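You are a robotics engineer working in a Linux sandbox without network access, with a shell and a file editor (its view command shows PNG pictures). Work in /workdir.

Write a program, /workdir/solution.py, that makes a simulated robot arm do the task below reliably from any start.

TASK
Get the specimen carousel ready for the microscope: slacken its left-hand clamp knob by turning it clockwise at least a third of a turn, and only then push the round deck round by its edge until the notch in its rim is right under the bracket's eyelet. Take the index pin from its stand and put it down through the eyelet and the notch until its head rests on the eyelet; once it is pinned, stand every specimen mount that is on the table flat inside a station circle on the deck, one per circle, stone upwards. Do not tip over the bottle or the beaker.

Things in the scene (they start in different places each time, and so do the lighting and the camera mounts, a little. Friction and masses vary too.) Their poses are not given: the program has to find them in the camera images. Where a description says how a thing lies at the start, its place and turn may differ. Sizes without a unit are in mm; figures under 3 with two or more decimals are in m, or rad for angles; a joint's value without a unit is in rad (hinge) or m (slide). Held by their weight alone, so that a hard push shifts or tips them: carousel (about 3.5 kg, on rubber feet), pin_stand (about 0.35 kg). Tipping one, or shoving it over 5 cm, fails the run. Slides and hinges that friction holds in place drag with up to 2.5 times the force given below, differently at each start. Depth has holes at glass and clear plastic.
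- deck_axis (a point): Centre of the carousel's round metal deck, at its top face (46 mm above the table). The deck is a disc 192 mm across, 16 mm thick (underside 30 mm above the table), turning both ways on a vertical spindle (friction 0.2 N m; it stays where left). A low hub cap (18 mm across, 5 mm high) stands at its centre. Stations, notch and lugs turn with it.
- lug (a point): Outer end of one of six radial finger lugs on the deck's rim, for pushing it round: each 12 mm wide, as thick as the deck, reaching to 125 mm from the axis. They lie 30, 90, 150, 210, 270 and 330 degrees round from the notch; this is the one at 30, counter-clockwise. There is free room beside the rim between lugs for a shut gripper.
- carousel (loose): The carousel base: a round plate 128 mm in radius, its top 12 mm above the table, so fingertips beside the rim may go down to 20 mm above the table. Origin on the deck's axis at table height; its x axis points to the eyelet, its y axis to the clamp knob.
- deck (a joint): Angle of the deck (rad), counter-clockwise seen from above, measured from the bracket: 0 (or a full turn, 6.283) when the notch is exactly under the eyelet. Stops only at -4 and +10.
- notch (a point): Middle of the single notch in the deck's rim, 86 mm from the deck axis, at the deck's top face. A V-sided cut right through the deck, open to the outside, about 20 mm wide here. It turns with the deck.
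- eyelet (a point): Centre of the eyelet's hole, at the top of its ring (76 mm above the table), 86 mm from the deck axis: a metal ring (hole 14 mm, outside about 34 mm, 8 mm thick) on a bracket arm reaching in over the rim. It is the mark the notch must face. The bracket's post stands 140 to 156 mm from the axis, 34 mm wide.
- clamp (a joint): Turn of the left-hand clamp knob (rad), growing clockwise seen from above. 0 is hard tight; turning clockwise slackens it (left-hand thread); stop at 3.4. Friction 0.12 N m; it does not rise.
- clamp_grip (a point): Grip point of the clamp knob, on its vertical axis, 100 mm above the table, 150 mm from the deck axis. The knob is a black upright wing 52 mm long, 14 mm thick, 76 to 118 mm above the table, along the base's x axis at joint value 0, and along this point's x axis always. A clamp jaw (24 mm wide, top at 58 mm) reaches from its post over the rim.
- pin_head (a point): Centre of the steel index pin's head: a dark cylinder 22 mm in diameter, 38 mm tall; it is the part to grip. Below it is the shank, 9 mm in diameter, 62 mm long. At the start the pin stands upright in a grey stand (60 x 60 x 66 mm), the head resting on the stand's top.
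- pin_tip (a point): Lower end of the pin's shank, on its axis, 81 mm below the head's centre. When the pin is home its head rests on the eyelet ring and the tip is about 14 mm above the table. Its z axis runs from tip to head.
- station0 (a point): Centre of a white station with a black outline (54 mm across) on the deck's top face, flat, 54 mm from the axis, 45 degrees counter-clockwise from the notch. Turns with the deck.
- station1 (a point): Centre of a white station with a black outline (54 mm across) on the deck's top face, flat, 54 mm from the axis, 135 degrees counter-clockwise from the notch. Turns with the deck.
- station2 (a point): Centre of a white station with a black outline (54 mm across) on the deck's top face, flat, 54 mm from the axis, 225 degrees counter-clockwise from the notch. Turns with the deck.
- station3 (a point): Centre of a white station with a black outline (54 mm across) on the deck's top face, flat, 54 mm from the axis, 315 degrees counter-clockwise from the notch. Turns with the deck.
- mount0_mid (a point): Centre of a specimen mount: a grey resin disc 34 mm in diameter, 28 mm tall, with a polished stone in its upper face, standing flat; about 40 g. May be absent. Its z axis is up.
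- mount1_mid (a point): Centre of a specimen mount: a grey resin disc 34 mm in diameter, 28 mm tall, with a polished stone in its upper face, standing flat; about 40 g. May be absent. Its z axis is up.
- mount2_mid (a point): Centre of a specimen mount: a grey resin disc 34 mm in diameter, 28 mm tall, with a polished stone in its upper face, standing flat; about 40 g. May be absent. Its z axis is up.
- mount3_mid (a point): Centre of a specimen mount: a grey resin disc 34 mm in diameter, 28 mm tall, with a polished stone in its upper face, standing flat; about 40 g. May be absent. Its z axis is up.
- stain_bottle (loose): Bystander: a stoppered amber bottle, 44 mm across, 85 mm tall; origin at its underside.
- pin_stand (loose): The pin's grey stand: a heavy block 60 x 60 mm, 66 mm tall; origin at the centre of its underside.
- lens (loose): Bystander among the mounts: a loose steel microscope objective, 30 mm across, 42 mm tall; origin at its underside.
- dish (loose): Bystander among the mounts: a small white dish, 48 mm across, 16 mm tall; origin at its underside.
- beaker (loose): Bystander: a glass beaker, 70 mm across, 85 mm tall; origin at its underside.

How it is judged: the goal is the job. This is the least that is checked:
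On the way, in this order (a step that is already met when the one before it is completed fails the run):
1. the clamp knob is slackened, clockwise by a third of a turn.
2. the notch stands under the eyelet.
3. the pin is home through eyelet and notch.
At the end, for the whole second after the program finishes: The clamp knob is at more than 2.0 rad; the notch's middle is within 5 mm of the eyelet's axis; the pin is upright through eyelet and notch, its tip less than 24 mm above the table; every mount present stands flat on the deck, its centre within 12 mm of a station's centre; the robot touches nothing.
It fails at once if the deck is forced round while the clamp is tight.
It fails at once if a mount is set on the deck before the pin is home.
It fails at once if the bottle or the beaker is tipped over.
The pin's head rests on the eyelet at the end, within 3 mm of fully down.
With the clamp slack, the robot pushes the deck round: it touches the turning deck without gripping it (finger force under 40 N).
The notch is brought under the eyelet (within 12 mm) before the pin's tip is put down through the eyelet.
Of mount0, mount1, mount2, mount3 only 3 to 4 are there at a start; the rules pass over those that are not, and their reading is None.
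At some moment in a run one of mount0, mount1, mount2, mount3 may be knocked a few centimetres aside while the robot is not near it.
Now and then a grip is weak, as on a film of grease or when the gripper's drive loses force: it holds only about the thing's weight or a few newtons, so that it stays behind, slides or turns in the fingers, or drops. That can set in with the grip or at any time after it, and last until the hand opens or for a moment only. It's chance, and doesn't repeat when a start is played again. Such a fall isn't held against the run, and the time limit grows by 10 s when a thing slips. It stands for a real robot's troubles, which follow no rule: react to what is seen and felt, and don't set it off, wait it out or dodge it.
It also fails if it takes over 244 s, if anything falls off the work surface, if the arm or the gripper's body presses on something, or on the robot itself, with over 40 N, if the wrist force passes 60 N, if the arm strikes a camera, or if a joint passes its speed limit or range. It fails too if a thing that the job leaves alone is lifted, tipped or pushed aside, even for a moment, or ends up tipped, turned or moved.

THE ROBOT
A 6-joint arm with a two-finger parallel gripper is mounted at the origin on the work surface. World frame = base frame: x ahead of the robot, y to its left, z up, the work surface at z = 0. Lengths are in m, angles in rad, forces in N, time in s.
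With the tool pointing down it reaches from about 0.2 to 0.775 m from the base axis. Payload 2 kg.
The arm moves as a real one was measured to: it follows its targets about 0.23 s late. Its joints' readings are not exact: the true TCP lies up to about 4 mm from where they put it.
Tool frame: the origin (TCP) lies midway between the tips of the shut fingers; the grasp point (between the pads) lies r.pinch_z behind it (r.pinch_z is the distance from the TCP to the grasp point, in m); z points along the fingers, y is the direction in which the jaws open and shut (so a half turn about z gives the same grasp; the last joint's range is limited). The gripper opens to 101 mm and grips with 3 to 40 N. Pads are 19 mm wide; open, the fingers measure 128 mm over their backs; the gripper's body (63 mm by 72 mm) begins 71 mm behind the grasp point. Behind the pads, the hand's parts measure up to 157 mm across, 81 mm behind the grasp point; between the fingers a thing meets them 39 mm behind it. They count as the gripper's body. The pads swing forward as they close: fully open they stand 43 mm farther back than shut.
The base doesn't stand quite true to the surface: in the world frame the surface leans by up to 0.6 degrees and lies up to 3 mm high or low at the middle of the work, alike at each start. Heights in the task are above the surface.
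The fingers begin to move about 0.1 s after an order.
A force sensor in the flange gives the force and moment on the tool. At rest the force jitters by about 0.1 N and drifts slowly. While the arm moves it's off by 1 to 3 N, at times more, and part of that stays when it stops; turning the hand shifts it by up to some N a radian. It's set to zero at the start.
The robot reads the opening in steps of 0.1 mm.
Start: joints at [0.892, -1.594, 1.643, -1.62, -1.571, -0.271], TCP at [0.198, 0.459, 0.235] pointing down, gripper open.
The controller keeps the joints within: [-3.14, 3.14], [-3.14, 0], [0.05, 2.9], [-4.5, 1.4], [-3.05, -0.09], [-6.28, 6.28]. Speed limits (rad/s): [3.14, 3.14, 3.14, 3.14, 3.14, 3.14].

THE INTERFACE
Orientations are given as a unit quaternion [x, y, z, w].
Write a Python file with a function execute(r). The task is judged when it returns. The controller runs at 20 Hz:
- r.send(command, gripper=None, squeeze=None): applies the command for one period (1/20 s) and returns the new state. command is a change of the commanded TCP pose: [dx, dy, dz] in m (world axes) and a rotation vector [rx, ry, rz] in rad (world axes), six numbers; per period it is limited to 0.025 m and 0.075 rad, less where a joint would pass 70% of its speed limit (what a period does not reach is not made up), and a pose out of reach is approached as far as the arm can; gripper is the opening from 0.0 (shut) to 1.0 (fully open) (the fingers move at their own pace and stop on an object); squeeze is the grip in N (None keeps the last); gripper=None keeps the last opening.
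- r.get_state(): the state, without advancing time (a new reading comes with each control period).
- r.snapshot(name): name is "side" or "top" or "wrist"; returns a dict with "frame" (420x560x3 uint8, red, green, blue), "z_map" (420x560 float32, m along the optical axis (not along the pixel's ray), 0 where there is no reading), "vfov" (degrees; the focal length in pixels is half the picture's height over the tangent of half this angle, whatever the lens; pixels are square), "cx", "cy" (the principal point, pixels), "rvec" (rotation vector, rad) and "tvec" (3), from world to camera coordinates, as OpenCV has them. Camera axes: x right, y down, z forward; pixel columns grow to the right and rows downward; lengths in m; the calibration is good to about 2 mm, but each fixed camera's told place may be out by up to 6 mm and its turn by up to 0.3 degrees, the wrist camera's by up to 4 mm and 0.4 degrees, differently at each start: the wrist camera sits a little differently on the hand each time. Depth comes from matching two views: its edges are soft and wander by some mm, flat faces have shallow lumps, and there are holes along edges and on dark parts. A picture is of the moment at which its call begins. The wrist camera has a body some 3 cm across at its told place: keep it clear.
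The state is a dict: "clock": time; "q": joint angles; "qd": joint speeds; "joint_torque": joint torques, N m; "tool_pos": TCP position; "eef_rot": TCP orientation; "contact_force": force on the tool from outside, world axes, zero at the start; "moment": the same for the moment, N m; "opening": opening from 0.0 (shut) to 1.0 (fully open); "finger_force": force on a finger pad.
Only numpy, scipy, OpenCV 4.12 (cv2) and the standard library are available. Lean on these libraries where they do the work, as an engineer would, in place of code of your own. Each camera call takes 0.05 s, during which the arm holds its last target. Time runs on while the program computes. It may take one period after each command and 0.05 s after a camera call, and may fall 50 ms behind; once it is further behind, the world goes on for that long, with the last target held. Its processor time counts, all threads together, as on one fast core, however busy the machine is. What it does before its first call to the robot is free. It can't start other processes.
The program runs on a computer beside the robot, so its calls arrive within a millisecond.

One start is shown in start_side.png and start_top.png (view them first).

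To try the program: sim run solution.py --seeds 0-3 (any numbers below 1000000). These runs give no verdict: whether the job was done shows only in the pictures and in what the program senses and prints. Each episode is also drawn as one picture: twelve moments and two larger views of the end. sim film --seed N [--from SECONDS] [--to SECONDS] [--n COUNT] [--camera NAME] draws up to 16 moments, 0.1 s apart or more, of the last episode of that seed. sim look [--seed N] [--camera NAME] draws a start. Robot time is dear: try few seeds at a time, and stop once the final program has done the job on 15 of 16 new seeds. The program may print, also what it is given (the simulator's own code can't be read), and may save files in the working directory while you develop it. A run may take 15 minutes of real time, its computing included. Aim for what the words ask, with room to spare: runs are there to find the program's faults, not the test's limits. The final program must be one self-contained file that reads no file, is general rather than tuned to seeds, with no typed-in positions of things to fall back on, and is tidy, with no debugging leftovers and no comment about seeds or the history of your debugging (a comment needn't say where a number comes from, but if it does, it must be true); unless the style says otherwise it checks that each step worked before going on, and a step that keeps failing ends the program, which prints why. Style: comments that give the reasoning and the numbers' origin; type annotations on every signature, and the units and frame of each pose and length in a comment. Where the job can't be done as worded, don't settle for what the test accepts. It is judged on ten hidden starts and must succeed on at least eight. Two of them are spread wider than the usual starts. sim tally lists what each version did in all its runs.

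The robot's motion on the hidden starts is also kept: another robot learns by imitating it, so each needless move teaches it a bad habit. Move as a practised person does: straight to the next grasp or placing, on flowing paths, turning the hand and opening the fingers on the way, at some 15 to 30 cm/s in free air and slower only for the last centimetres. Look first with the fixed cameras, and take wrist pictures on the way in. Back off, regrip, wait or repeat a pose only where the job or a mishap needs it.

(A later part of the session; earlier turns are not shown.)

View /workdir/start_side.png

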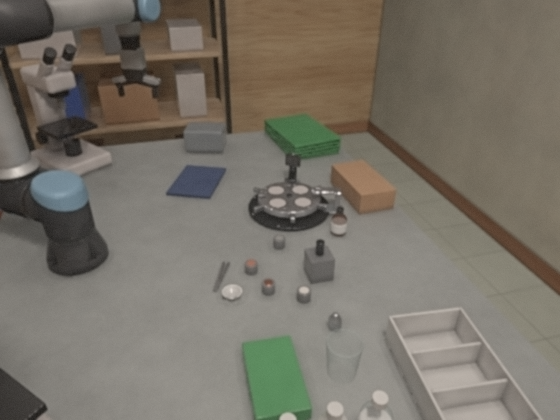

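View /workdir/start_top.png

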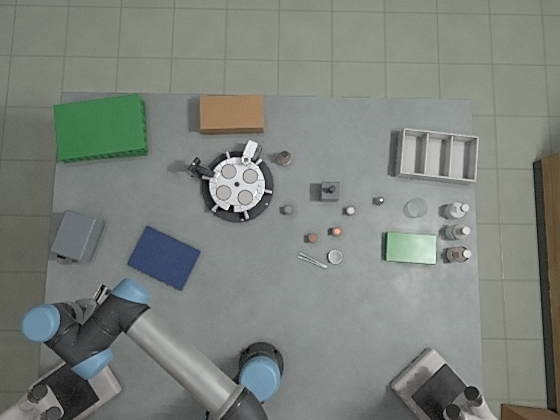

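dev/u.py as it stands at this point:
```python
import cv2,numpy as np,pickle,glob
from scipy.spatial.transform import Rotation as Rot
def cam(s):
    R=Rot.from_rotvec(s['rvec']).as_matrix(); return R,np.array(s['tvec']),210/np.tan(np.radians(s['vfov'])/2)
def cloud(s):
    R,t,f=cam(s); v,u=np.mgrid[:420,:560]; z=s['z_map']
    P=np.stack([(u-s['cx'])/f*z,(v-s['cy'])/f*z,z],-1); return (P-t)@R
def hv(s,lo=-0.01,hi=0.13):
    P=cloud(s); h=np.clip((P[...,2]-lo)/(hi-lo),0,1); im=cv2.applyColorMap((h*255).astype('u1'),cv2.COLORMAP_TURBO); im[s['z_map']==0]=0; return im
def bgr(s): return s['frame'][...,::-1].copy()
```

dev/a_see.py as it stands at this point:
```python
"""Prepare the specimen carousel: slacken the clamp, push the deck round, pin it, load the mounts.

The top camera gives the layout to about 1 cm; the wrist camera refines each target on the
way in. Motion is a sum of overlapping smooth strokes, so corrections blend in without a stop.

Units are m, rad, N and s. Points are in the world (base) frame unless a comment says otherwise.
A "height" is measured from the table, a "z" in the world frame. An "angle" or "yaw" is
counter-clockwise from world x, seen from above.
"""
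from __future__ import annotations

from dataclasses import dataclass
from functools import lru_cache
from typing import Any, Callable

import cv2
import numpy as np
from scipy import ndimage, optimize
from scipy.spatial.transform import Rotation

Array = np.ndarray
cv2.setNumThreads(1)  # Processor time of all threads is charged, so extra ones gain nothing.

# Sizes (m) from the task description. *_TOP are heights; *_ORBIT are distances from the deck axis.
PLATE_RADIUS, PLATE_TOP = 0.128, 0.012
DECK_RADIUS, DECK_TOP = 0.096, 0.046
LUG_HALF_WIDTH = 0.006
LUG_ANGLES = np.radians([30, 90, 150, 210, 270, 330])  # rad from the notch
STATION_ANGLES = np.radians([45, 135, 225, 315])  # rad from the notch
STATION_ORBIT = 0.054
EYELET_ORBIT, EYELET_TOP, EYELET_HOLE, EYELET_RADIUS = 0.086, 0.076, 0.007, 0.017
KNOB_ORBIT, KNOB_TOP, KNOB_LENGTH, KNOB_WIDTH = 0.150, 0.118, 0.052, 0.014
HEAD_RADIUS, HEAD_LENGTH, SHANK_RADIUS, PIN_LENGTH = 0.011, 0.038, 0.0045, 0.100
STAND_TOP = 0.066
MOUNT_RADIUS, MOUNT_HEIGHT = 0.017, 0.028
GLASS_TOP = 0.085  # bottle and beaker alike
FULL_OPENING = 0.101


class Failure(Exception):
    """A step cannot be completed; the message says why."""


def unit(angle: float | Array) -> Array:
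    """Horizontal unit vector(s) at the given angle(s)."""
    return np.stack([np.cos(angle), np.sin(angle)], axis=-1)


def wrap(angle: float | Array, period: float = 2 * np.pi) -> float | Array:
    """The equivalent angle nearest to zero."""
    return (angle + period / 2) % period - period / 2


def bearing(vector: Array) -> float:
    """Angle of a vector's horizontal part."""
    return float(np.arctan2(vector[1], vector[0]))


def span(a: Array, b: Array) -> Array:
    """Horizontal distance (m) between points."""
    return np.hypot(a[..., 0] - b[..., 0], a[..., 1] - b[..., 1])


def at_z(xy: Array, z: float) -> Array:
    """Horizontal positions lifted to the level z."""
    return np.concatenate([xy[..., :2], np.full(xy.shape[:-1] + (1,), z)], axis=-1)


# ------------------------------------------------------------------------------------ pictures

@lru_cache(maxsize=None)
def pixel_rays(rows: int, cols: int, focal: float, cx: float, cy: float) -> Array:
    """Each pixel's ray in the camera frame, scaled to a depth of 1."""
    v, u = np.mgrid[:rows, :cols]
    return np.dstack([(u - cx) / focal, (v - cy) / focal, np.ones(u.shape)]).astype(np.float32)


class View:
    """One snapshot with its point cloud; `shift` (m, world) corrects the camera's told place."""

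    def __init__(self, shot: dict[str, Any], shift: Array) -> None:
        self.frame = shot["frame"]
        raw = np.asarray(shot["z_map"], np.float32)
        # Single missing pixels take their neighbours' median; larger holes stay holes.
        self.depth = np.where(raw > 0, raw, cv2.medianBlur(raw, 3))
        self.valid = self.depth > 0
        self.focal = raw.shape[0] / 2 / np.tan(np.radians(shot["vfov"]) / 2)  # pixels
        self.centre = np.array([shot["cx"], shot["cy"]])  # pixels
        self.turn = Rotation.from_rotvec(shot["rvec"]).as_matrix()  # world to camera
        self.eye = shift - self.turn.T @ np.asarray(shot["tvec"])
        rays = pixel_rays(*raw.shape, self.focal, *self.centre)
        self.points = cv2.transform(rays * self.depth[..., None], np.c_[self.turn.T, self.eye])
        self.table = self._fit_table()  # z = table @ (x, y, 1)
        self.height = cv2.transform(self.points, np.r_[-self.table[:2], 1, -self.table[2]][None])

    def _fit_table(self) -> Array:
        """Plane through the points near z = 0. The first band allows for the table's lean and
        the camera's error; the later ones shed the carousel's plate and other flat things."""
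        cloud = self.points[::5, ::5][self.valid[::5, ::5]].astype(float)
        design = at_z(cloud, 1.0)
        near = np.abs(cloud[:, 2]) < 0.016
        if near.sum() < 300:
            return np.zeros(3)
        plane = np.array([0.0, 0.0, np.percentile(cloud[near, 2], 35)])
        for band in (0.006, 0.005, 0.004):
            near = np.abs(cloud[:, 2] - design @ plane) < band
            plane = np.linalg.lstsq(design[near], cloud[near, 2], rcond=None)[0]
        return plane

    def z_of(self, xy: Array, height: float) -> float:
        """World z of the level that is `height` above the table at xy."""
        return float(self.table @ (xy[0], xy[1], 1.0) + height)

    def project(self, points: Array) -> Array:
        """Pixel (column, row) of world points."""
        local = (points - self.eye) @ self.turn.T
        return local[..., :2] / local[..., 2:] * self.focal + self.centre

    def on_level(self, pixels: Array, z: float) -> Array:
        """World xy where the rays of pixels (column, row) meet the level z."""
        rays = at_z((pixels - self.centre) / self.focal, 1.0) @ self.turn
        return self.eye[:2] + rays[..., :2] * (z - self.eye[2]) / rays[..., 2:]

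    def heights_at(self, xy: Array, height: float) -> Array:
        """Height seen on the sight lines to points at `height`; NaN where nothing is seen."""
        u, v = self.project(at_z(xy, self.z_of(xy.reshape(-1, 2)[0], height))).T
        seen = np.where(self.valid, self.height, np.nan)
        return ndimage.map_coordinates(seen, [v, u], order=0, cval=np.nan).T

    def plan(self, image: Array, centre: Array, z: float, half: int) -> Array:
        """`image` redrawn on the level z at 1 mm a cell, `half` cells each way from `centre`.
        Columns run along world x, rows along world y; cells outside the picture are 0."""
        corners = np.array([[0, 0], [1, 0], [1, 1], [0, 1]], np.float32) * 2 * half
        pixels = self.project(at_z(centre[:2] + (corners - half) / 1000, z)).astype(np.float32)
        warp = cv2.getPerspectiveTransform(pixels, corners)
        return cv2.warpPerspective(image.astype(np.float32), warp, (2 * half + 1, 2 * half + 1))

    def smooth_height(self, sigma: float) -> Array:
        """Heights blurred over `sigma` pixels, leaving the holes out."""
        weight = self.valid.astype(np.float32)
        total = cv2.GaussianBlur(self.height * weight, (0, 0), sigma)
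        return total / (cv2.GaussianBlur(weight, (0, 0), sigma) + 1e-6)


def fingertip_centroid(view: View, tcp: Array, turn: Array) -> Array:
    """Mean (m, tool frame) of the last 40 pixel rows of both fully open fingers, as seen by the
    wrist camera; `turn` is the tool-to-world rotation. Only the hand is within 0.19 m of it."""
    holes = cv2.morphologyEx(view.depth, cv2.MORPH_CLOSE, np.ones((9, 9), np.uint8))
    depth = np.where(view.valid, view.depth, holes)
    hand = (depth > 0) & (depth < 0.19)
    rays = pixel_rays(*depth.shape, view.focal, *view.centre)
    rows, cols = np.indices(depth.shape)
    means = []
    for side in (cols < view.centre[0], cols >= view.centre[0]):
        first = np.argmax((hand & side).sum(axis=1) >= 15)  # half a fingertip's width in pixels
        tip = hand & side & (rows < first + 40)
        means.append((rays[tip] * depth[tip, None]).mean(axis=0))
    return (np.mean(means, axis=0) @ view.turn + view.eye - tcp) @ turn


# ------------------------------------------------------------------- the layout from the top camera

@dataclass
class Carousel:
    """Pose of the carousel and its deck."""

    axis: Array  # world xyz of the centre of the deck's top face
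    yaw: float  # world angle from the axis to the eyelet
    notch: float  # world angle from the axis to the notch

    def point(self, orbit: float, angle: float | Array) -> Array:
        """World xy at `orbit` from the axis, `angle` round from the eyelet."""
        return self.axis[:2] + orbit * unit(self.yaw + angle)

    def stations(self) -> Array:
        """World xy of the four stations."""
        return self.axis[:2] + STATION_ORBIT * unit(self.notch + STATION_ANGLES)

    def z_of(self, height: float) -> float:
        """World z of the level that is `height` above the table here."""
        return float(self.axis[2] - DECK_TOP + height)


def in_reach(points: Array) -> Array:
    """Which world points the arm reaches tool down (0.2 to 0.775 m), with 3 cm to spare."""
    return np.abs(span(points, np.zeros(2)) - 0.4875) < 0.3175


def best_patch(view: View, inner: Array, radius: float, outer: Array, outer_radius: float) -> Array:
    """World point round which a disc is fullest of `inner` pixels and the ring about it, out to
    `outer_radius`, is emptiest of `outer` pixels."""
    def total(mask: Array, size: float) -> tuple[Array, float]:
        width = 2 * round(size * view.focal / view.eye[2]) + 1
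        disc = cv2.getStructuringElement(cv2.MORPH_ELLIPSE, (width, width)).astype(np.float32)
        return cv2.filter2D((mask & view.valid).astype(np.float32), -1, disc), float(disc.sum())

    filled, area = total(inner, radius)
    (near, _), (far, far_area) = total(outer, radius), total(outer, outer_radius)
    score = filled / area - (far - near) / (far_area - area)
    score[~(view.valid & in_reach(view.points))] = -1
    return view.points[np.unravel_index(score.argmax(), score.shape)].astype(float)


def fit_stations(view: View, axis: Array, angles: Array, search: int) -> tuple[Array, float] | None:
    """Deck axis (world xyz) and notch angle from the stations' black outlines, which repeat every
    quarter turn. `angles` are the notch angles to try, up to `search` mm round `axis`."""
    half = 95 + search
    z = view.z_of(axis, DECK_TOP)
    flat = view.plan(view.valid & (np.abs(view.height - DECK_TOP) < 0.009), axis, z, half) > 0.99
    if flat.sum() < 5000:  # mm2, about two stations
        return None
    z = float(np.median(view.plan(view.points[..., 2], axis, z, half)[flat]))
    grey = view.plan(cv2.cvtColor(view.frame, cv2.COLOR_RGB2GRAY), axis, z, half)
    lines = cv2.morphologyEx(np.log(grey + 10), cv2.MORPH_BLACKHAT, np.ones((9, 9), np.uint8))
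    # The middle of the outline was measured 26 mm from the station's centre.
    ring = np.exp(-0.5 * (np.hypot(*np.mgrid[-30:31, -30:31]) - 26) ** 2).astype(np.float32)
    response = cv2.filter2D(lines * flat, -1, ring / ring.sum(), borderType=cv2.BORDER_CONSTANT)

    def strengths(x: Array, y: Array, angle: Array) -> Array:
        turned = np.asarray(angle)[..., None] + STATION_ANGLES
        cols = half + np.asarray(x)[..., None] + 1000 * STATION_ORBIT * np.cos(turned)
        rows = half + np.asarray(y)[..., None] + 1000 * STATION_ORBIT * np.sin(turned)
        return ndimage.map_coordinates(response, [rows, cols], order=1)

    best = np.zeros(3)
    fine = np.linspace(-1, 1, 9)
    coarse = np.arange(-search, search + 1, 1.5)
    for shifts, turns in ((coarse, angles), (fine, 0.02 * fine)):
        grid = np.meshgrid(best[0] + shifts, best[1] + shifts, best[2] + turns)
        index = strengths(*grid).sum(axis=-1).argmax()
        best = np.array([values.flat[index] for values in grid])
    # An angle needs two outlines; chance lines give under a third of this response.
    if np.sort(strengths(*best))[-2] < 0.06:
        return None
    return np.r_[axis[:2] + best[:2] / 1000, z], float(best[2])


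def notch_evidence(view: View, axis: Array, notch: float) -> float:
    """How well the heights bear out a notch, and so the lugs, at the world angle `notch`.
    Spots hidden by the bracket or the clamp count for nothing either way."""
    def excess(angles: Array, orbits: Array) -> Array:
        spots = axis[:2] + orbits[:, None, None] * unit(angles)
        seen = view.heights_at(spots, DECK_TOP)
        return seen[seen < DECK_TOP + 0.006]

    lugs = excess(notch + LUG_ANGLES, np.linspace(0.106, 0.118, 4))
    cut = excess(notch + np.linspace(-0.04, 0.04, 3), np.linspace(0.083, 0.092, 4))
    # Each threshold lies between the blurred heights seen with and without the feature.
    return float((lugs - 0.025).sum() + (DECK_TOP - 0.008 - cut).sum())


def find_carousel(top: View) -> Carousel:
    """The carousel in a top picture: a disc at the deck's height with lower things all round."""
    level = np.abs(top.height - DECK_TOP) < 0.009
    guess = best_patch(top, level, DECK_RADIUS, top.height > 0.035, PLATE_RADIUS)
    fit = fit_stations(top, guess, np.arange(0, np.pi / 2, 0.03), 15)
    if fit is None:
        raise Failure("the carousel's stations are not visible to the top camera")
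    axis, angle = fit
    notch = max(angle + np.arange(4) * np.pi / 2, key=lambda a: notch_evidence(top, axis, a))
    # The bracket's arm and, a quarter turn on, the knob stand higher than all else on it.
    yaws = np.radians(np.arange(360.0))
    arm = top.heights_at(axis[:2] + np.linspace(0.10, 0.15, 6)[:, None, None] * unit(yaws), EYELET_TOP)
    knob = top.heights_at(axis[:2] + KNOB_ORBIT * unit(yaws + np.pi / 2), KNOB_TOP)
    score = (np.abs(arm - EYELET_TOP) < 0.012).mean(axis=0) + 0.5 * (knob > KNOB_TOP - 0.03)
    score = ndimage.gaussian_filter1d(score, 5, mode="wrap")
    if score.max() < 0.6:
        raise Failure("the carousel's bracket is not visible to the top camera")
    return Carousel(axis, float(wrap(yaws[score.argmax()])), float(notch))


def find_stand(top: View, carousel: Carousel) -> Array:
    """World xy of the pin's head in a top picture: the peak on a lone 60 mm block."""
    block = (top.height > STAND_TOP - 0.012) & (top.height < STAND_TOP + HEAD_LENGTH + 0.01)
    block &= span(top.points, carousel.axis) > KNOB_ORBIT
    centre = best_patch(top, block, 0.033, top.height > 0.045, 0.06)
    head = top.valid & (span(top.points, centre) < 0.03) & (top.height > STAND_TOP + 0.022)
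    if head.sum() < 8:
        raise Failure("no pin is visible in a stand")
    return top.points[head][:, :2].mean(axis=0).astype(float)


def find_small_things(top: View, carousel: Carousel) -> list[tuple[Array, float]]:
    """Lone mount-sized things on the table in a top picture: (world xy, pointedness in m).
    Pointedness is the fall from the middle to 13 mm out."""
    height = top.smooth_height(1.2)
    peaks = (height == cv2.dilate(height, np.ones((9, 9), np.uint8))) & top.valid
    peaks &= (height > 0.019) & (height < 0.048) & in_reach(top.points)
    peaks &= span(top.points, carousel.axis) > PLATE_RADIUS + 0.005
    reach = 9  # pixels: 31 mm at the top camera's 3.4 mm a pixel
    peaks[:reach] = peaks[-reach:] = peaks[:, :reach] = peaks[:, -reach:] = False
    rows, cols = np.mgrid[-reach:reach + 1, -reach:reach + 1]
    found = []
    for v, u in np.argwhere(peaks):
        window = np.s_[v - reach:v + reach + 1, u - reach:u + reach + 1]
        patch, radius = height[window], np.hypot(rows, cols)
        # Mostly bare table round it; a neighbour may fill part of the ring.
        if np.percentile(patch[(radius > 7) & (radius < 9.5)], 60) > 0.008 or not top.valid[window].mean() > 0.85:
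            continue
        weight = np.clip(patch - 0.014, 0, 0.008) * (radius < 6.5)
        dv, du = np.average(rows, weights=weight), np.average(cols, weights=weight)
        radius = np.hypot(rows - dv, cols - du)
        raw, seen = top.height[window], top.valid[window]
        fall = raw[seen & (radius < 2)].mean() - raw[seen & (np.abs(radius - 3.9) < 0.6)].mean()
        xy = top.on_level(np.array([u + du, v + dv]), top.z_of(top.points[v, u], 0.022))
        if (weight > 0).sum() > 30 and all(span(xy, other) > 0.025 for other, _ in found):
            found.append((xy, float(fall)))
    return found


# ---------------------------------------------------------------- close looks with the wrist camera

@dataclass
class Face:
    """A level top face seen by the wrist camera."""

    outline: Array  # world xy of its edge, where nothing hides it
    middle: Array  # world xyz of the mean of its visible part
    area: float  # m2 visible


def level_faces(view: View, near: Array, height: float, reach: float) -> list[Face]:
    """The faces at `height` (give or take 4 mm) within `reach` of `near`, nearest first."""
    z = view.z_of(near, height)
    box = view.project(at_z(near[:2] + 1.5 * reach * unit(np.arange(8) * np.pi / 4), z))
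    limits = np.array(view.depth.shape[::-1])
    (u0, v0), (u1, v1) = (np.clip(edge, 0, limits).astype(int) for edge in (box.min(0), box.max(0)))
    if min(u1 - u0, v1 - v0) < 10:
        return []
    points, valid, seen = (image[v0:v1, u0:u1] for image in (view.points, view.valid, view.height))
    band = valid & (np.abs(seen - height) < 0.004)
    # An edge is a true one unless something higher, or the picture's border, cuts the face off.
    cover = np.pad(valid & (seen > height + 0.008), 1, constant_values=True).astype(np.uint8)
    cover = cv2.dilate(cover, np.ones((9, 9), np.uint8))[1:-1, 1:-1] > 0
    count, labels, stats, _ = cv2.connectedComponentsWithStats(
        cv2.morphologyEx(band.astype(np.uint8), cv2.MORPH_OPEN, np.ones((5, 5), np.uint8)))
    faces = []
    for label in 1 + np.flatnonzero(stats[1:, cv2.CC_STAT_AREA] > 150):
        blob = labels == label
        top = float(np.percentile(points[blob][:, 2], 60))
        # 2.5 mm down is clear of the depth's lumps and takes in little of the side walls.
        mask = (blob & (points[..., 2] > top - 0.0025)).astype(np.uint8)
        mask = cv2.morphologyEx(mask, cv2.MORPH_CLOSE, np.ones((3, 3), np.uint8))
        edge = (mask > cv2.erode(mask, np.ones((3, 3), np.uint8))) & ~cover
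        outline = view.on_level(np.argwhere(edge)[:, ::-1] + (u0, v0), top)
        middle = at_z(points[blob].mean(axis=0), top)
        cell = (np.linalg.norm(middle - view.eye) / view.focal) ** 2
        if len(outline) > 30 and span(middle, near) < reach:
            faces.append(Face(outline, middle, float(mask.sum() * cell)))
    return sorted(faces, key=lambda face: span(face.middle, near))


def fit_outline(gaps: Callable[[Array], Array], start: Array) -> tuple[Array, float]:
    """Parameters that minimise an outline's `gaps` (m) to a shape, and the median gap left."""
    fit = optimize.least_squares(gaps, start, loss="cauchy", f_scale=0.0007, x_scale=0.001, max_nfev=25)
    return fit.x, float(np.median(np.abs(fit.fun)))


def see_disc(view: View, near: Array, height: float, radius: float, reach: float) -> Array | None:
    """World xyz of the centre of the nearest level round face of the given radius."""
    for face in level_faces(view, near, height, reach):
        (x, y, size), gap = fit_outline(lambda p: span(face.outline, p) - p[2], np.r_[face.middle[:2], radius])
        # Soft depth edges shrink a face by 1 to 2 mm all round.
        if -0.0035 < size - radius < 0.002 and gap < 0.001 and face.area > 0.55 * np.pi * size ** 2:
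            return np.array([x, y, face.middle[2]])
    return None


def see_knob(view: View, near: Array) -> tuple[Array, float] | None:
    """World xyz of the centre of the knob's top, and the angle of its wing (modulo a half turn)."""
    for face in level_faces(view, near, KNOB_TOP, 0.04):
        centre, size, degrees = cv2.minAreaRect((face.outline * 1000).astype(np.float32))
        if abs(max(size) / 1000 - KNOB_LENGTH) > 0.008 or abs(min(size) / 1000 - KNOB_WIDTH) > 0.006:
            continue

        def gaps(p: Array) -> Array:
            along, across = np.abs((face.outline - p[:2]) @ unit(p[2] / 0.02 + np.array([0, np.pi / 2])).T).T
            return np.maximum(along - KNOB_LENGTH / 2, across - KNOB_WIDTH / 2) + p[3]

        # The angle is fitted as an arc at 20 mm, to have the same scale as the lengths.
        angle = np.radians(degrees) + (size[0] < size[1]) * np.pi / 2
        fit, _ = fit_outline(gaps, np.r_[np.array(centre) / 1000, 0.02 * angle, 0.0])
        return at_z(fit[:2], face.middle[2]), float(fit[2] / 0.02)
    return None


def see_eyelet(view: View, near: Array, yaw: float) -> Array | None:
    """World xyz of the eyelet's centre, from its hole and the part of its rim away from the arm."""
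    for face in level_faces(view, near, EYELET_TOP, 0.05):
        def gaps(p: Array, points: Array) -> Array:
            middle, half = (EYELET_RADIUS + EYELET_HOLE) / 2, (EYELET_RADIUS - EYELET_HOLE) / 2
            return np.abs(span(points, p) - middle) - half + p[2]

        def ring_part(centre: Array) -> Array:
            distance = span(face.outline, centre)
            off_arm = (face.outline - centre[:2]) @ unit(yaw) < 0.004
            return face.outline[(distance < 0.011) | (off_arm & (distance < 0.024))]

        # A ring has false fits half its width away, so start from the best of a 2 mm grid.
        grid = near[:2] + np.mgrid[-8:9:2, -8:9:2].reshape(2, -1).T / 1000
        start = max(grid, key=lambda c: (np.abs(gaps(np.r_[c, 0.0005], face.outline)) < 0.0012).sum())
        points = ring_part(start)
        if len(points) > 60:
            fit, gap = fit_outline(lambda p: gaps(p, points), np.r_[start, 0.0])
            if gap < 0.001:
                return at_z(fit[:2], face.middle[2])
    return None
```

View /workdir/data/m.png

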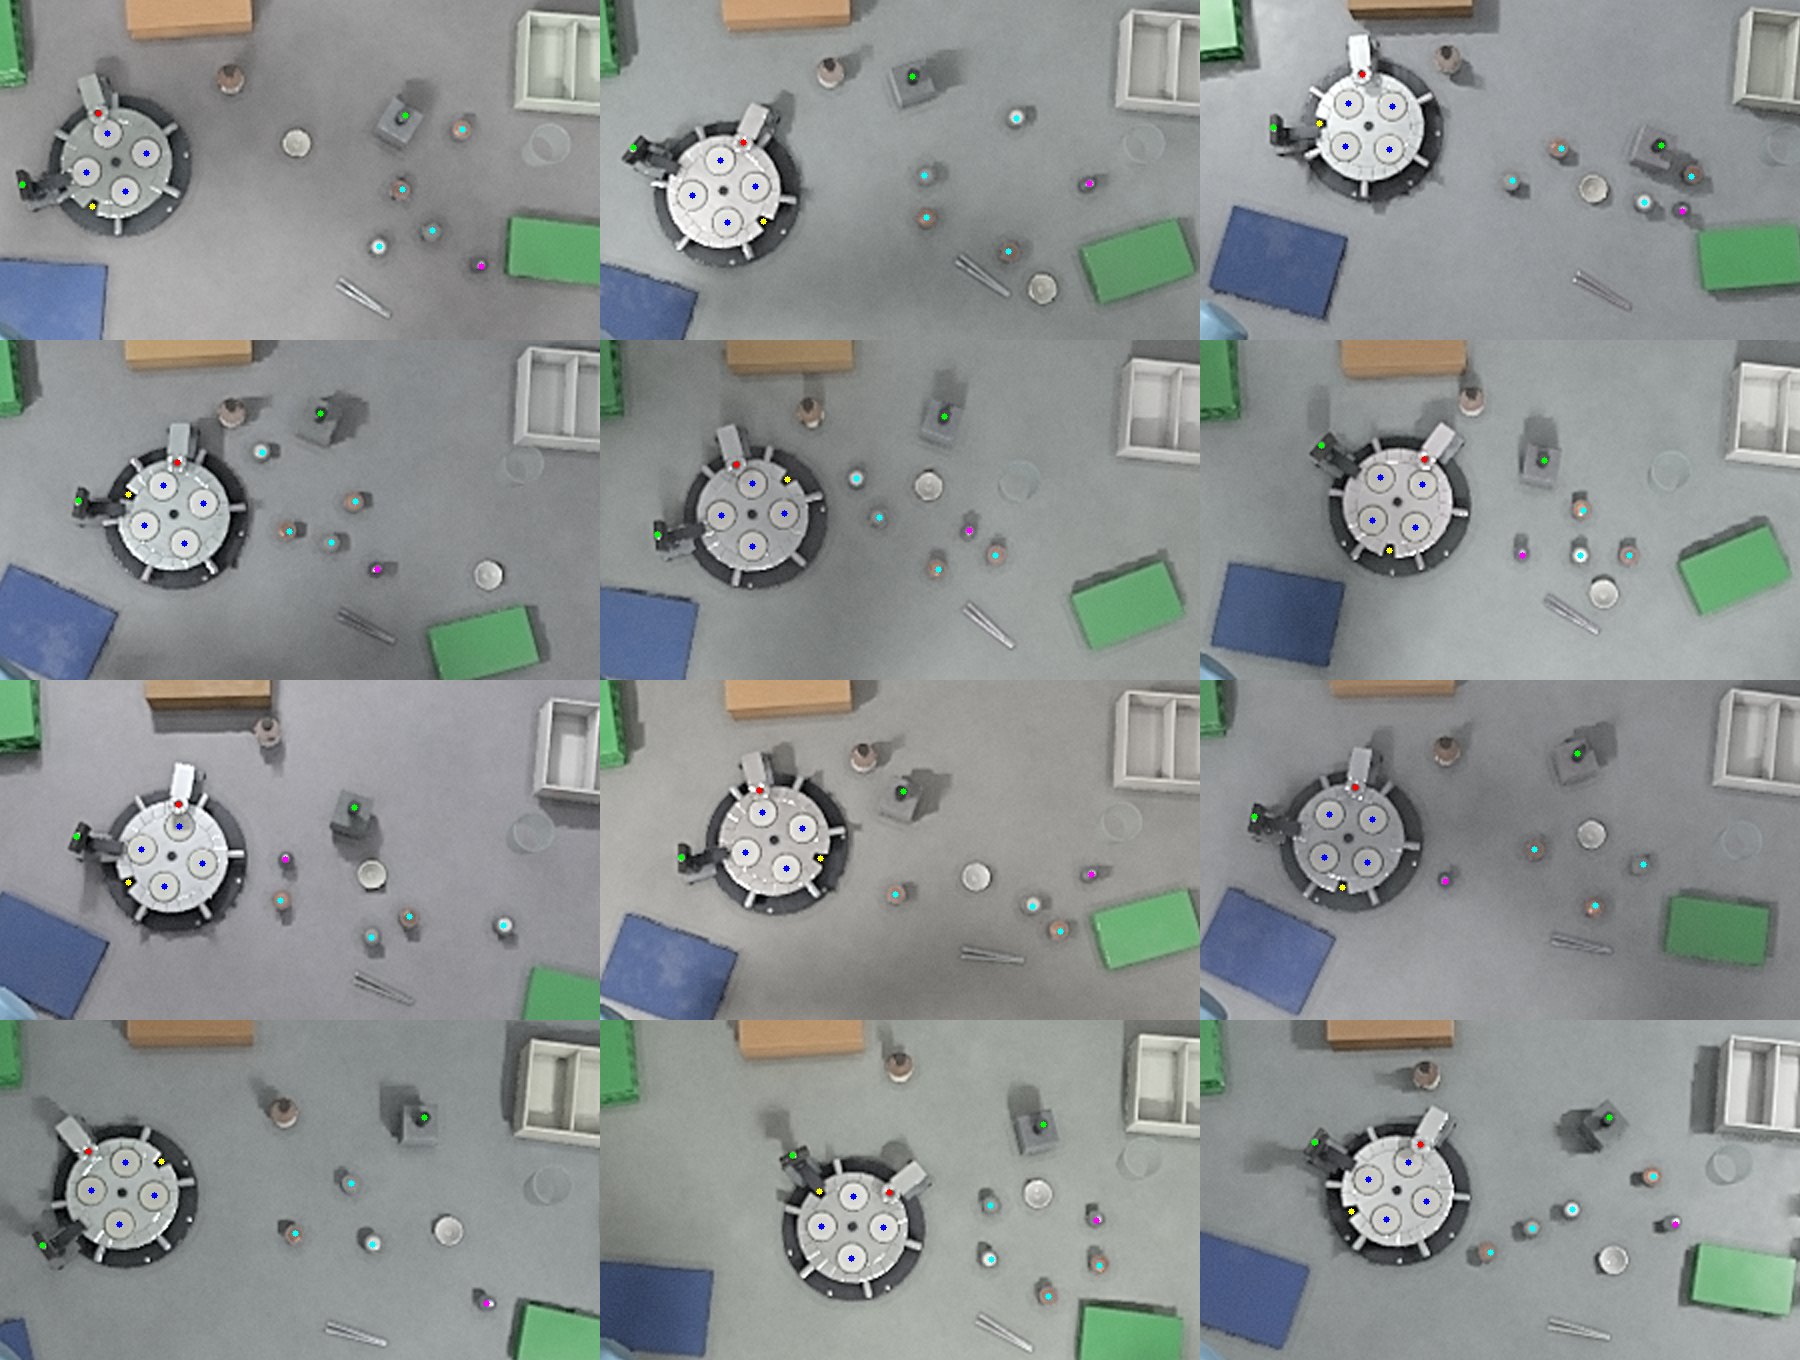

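```bash
cd /workdir; cat > dev/t2.py <<'E'
import sys,time; sys.path.insert(0,'dev')
from u import *
from a_see import *
Z=np.zeros(3)
D,L=pickle.load(open(sorted(glob.glob('data/p1_*'))[-1],'rb'))
top=View(D[0],Z); c=find_carousel(top); p=find_stand(top,c); th=find_small_things(top,c)
ims=[]
def crop(s,v,near,h):
    fs=level_faces(v,near,h,.05)
    if not fs: return
    z=fs[0].middle[2]; u0=(v.project(at_z(near,z))-40).astype(int); K=5
    im=cv2.warpAffine(bgr(s),np.array([[K,0,-u0[0]*K],[0,K,-u0[1]*K]],float),(400,400),flags=cv2.INTER_CUBIC)
    for q in v.project(at_z(fs[0].outline,z)): cv2.circle(im,tuple(((q-u0)*K).round().astype(int)),1,(0,0,255),-1)
    ims.append(im)
W=[(s,View(s,Z)) for s in D[3:] if s['name']=='wrist']
for s,v in W[3:8]: crop(s,v,c.point(.086,0),.076)
for s,v in W[2:7]: crop(s,v,c.point(.15,np.pi/2),.118)
for s,v in W[9:]: crop(s,v,p,.104)
for s,v in W[8:]:
    for xy,_ in th: crop(s,v,xy,.028)
ims=(ims+[ims[0]*0]*16)[:16]
cv2.imwrite('data/m.png',np.vstack([np.hstack(ims[i:i+4]) for i in range(0,16,4)]))
E
python3 dev/t2.py
```

View /workdir/data/m.png

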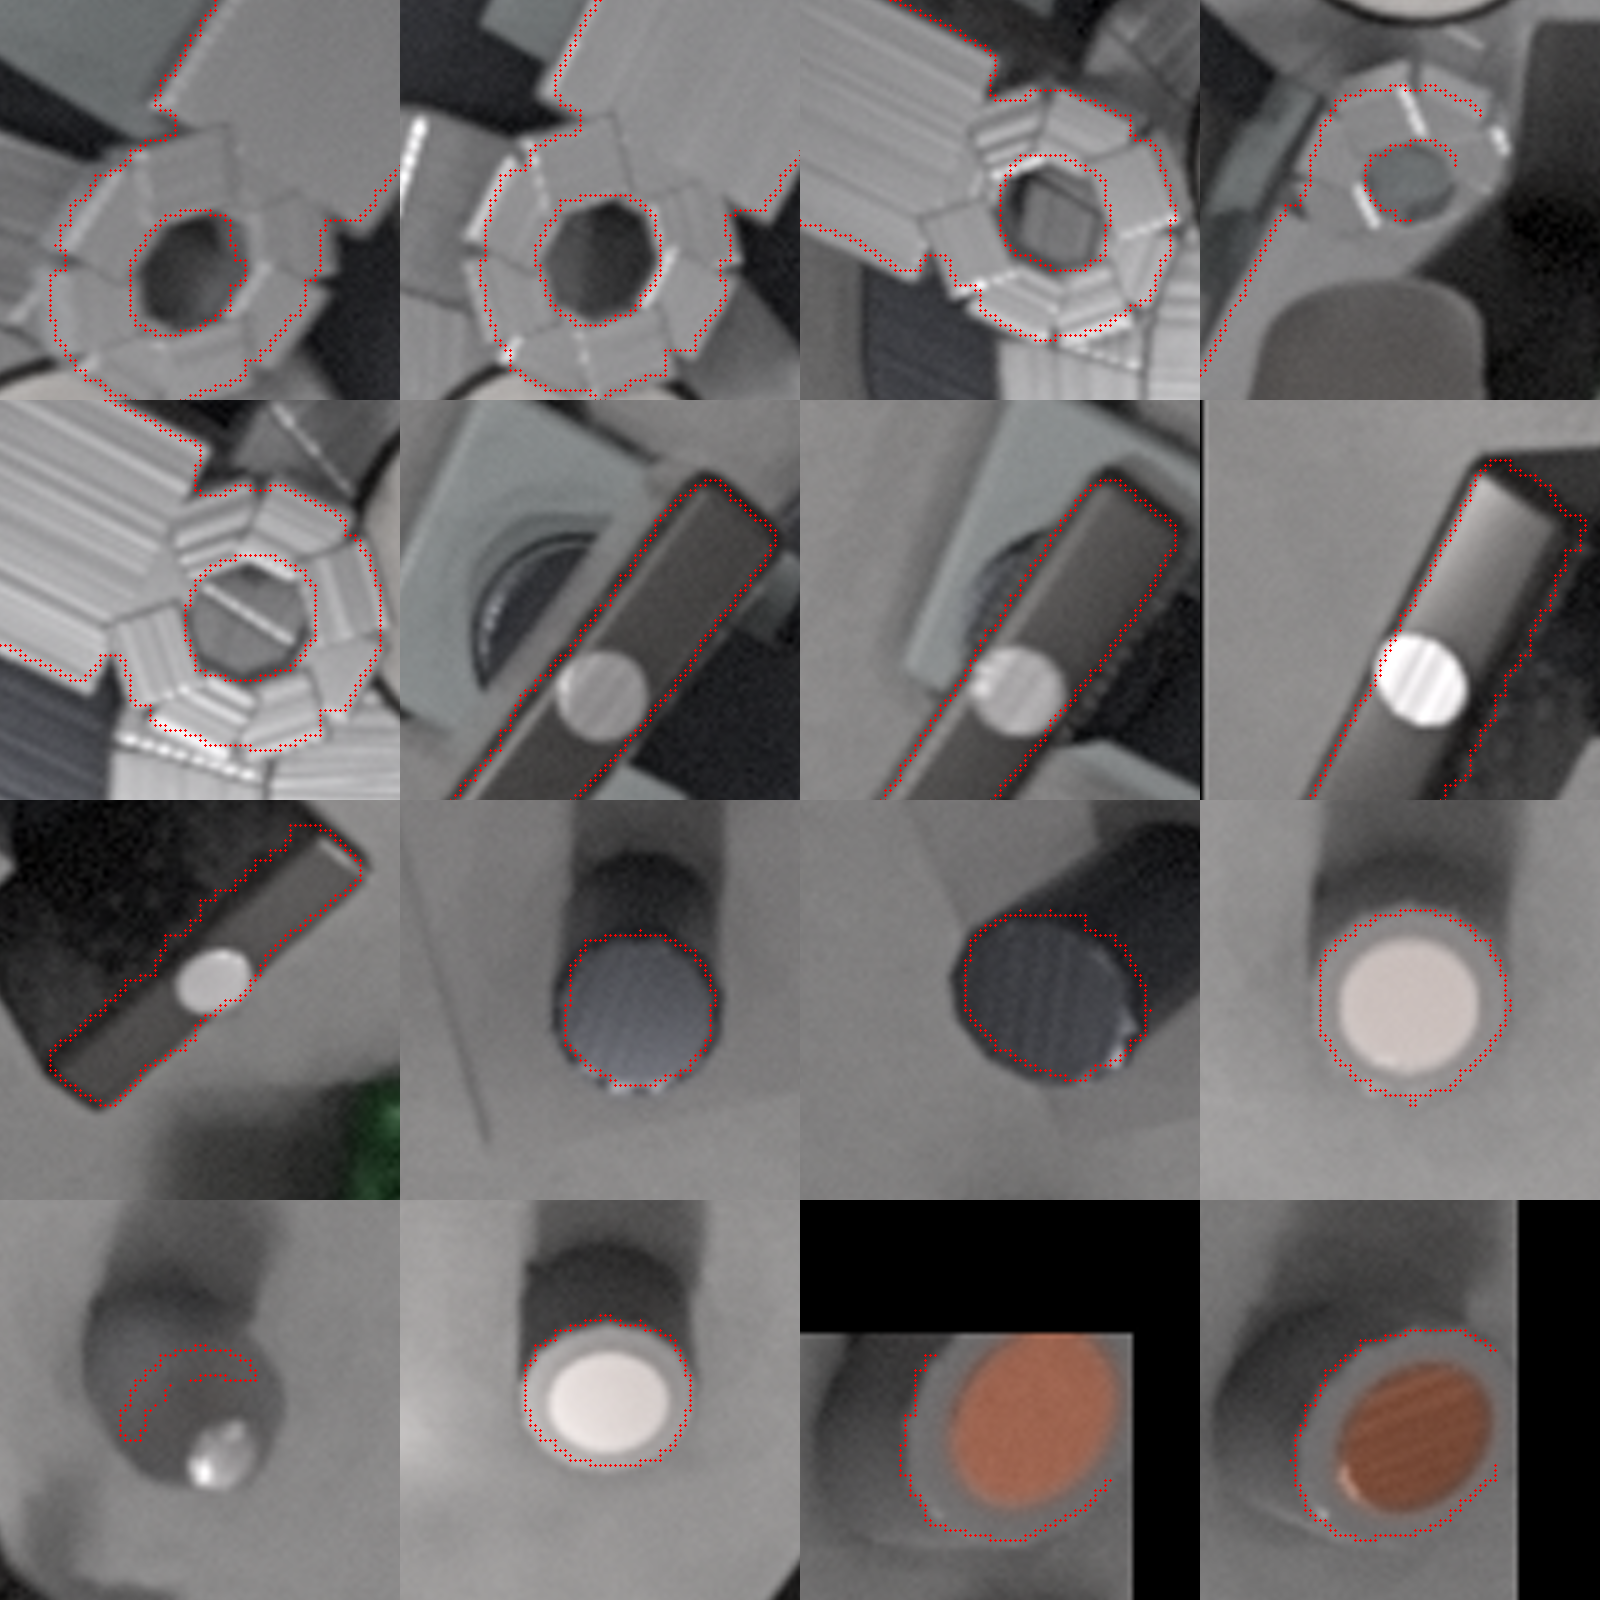

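```bash
cd /workdir; python3 - <<'E'
s=open('dev/a_see.py').read()
s=s.replace("""        outline = view.on_level(np.argwhere(edge)[:, ::-1] + (u0, v0), top)
""","""        outline = points[edge & valid][:, :2].astype(float)
""")
open('dev/a_see.py','w').write(s)
E
python3 dev/t1.py | tail -11
cat > dev/t3.py <<'E'
import sys,time; sys.path.insert(0,'dev')
from u import *
from a_see import *
np.set_printoptions(precision=1,suppress=True,linewidth=160)
Z=np.zeros(3)
D,L=pickle.load(open(sorted(glob.glob('data/p1_*'))[-1],'rb'))
top=View(D[0],Z); c=find_carousel(top)
for s in D[3:]:
    if s['name']!='wrist': continue
    v=View(s,Z); f=fit_stations(v,c.axis,c.notch+np.arange(-.09,.1,.02),15); k=see_knob(v,c.point(.15,np.pi/2))
    if not(f and k): continue
    g=v.plan(cv2.cvtColor(s['frame'],cv2.COLOR_RGB2GRAY),k[0],k[0][2],10); yy,xx=np.mgrid[-10:11,-10:11]
    r=cv2.filter2D(g,-1,np.exp(-.5*(np.hypot(*np.mgrid[-8:9,-8:9])/4)**4)-.5*np.exp(-.5*(np.hypot(*np.mgrid[-8:9,-8:9])/5.6)**4)); r=cv2.resize(r,None,fx=10,fy=10,interpolation=cv2.INTER_CUBIC)[60:150,60:150]
    j,i=np.unravel_index(r.argmax(),r.shape); o=(np.array([i,j])+60-104.5)/1e4; q=k[0][:2]+o
    print(o*1e3,span(q,f[0])*1e3,np.degrees(bearing(q-f[0][:2]))-90,v.project(k[0]),v.project(f[0]))
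E
python3 dev/t3.py
```

```text
moving [3.6 0.8 0.1 0.1 0. ]
moving [5.5 7.2 0.5 0.3 0.1] deck [550.8 187.7  48.4] 177.38
rest [3.5 8.2 8.1 7.6 0.2] deck [550.3 188.7  48.1] 177.66 knob r 150.2 a -26.67 w -37.3 z 118.3 eye r 84.7 a -25.41 z 76.3
moving [ 5.3 10.1  9.3  5.4  0.1] deck [550.6 187.7  48.1] 177.66 knob r 150.3 a -26.60 w -37.4 z 118.2 eye r 85.2 a -25.80 z 76.6
rest [4.5 7.3 4.3 5.3 0.1] deck [551.6 187.9  48.1] 177.66 knob r 148.5 a -26.92 w -37.5 z 118.1 eye r 85.7 a -26.62 z 76.6
rest [4.  7.5 0.5 5.6 0.1] deck [553.3 191.4  48. ] 177.66 eye r 85.8 a -27.44 z 76.2
rest [3.9 7.2 8.3 6.3 0.1] deck [556.6 189.7  48. ] 177.66 knob r 147.9 a -26.34 w -36.7 z 119.0 eye r 84.9 a -26.64 z 76.4 m [638.  -41.8  29.2]
rest [3.7 8.  1.1 7.4 0.1] deck [553.3 191.7  47.7] 177.95 eye r 85.8 a -27.22 z 76.3
moving [5.4 0.9 0.1 0.4 0.3] m [636.4 -44.2  29.6]
rest [4.3 0.9 0.1 0.1 3.5] pin [ 654.6 -185.   104.9] m [637.3 -45.1  29.4] m [ 470.3 -279.6   28.3] m [ 455.2 -216.    28.2]
rest [5.5 1.  0.1 0.1 5.3] pin [ 653.6 -186.2  105.1] m [ 469.5 -280.4   28.7] m [ 454.4 -217.5   28.5]
[-0.5  0.1] 150.08518982346345 -26.49033650814343 [309.3  84.3] [471.5 162.5]
[-0.2 -0.3] 149.9188824259862 -26.572021718345503 [219.   85.8] [407.2 163.2]
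[-0.6  1.6] 149.74427880011228 -26.448874606137586 [46.4 83.3] [281.4 161.4]
[1.1 1.1] 149.41880584870603 -26.542477738229465 [470.2 280.4] [275.5 156.1]
```

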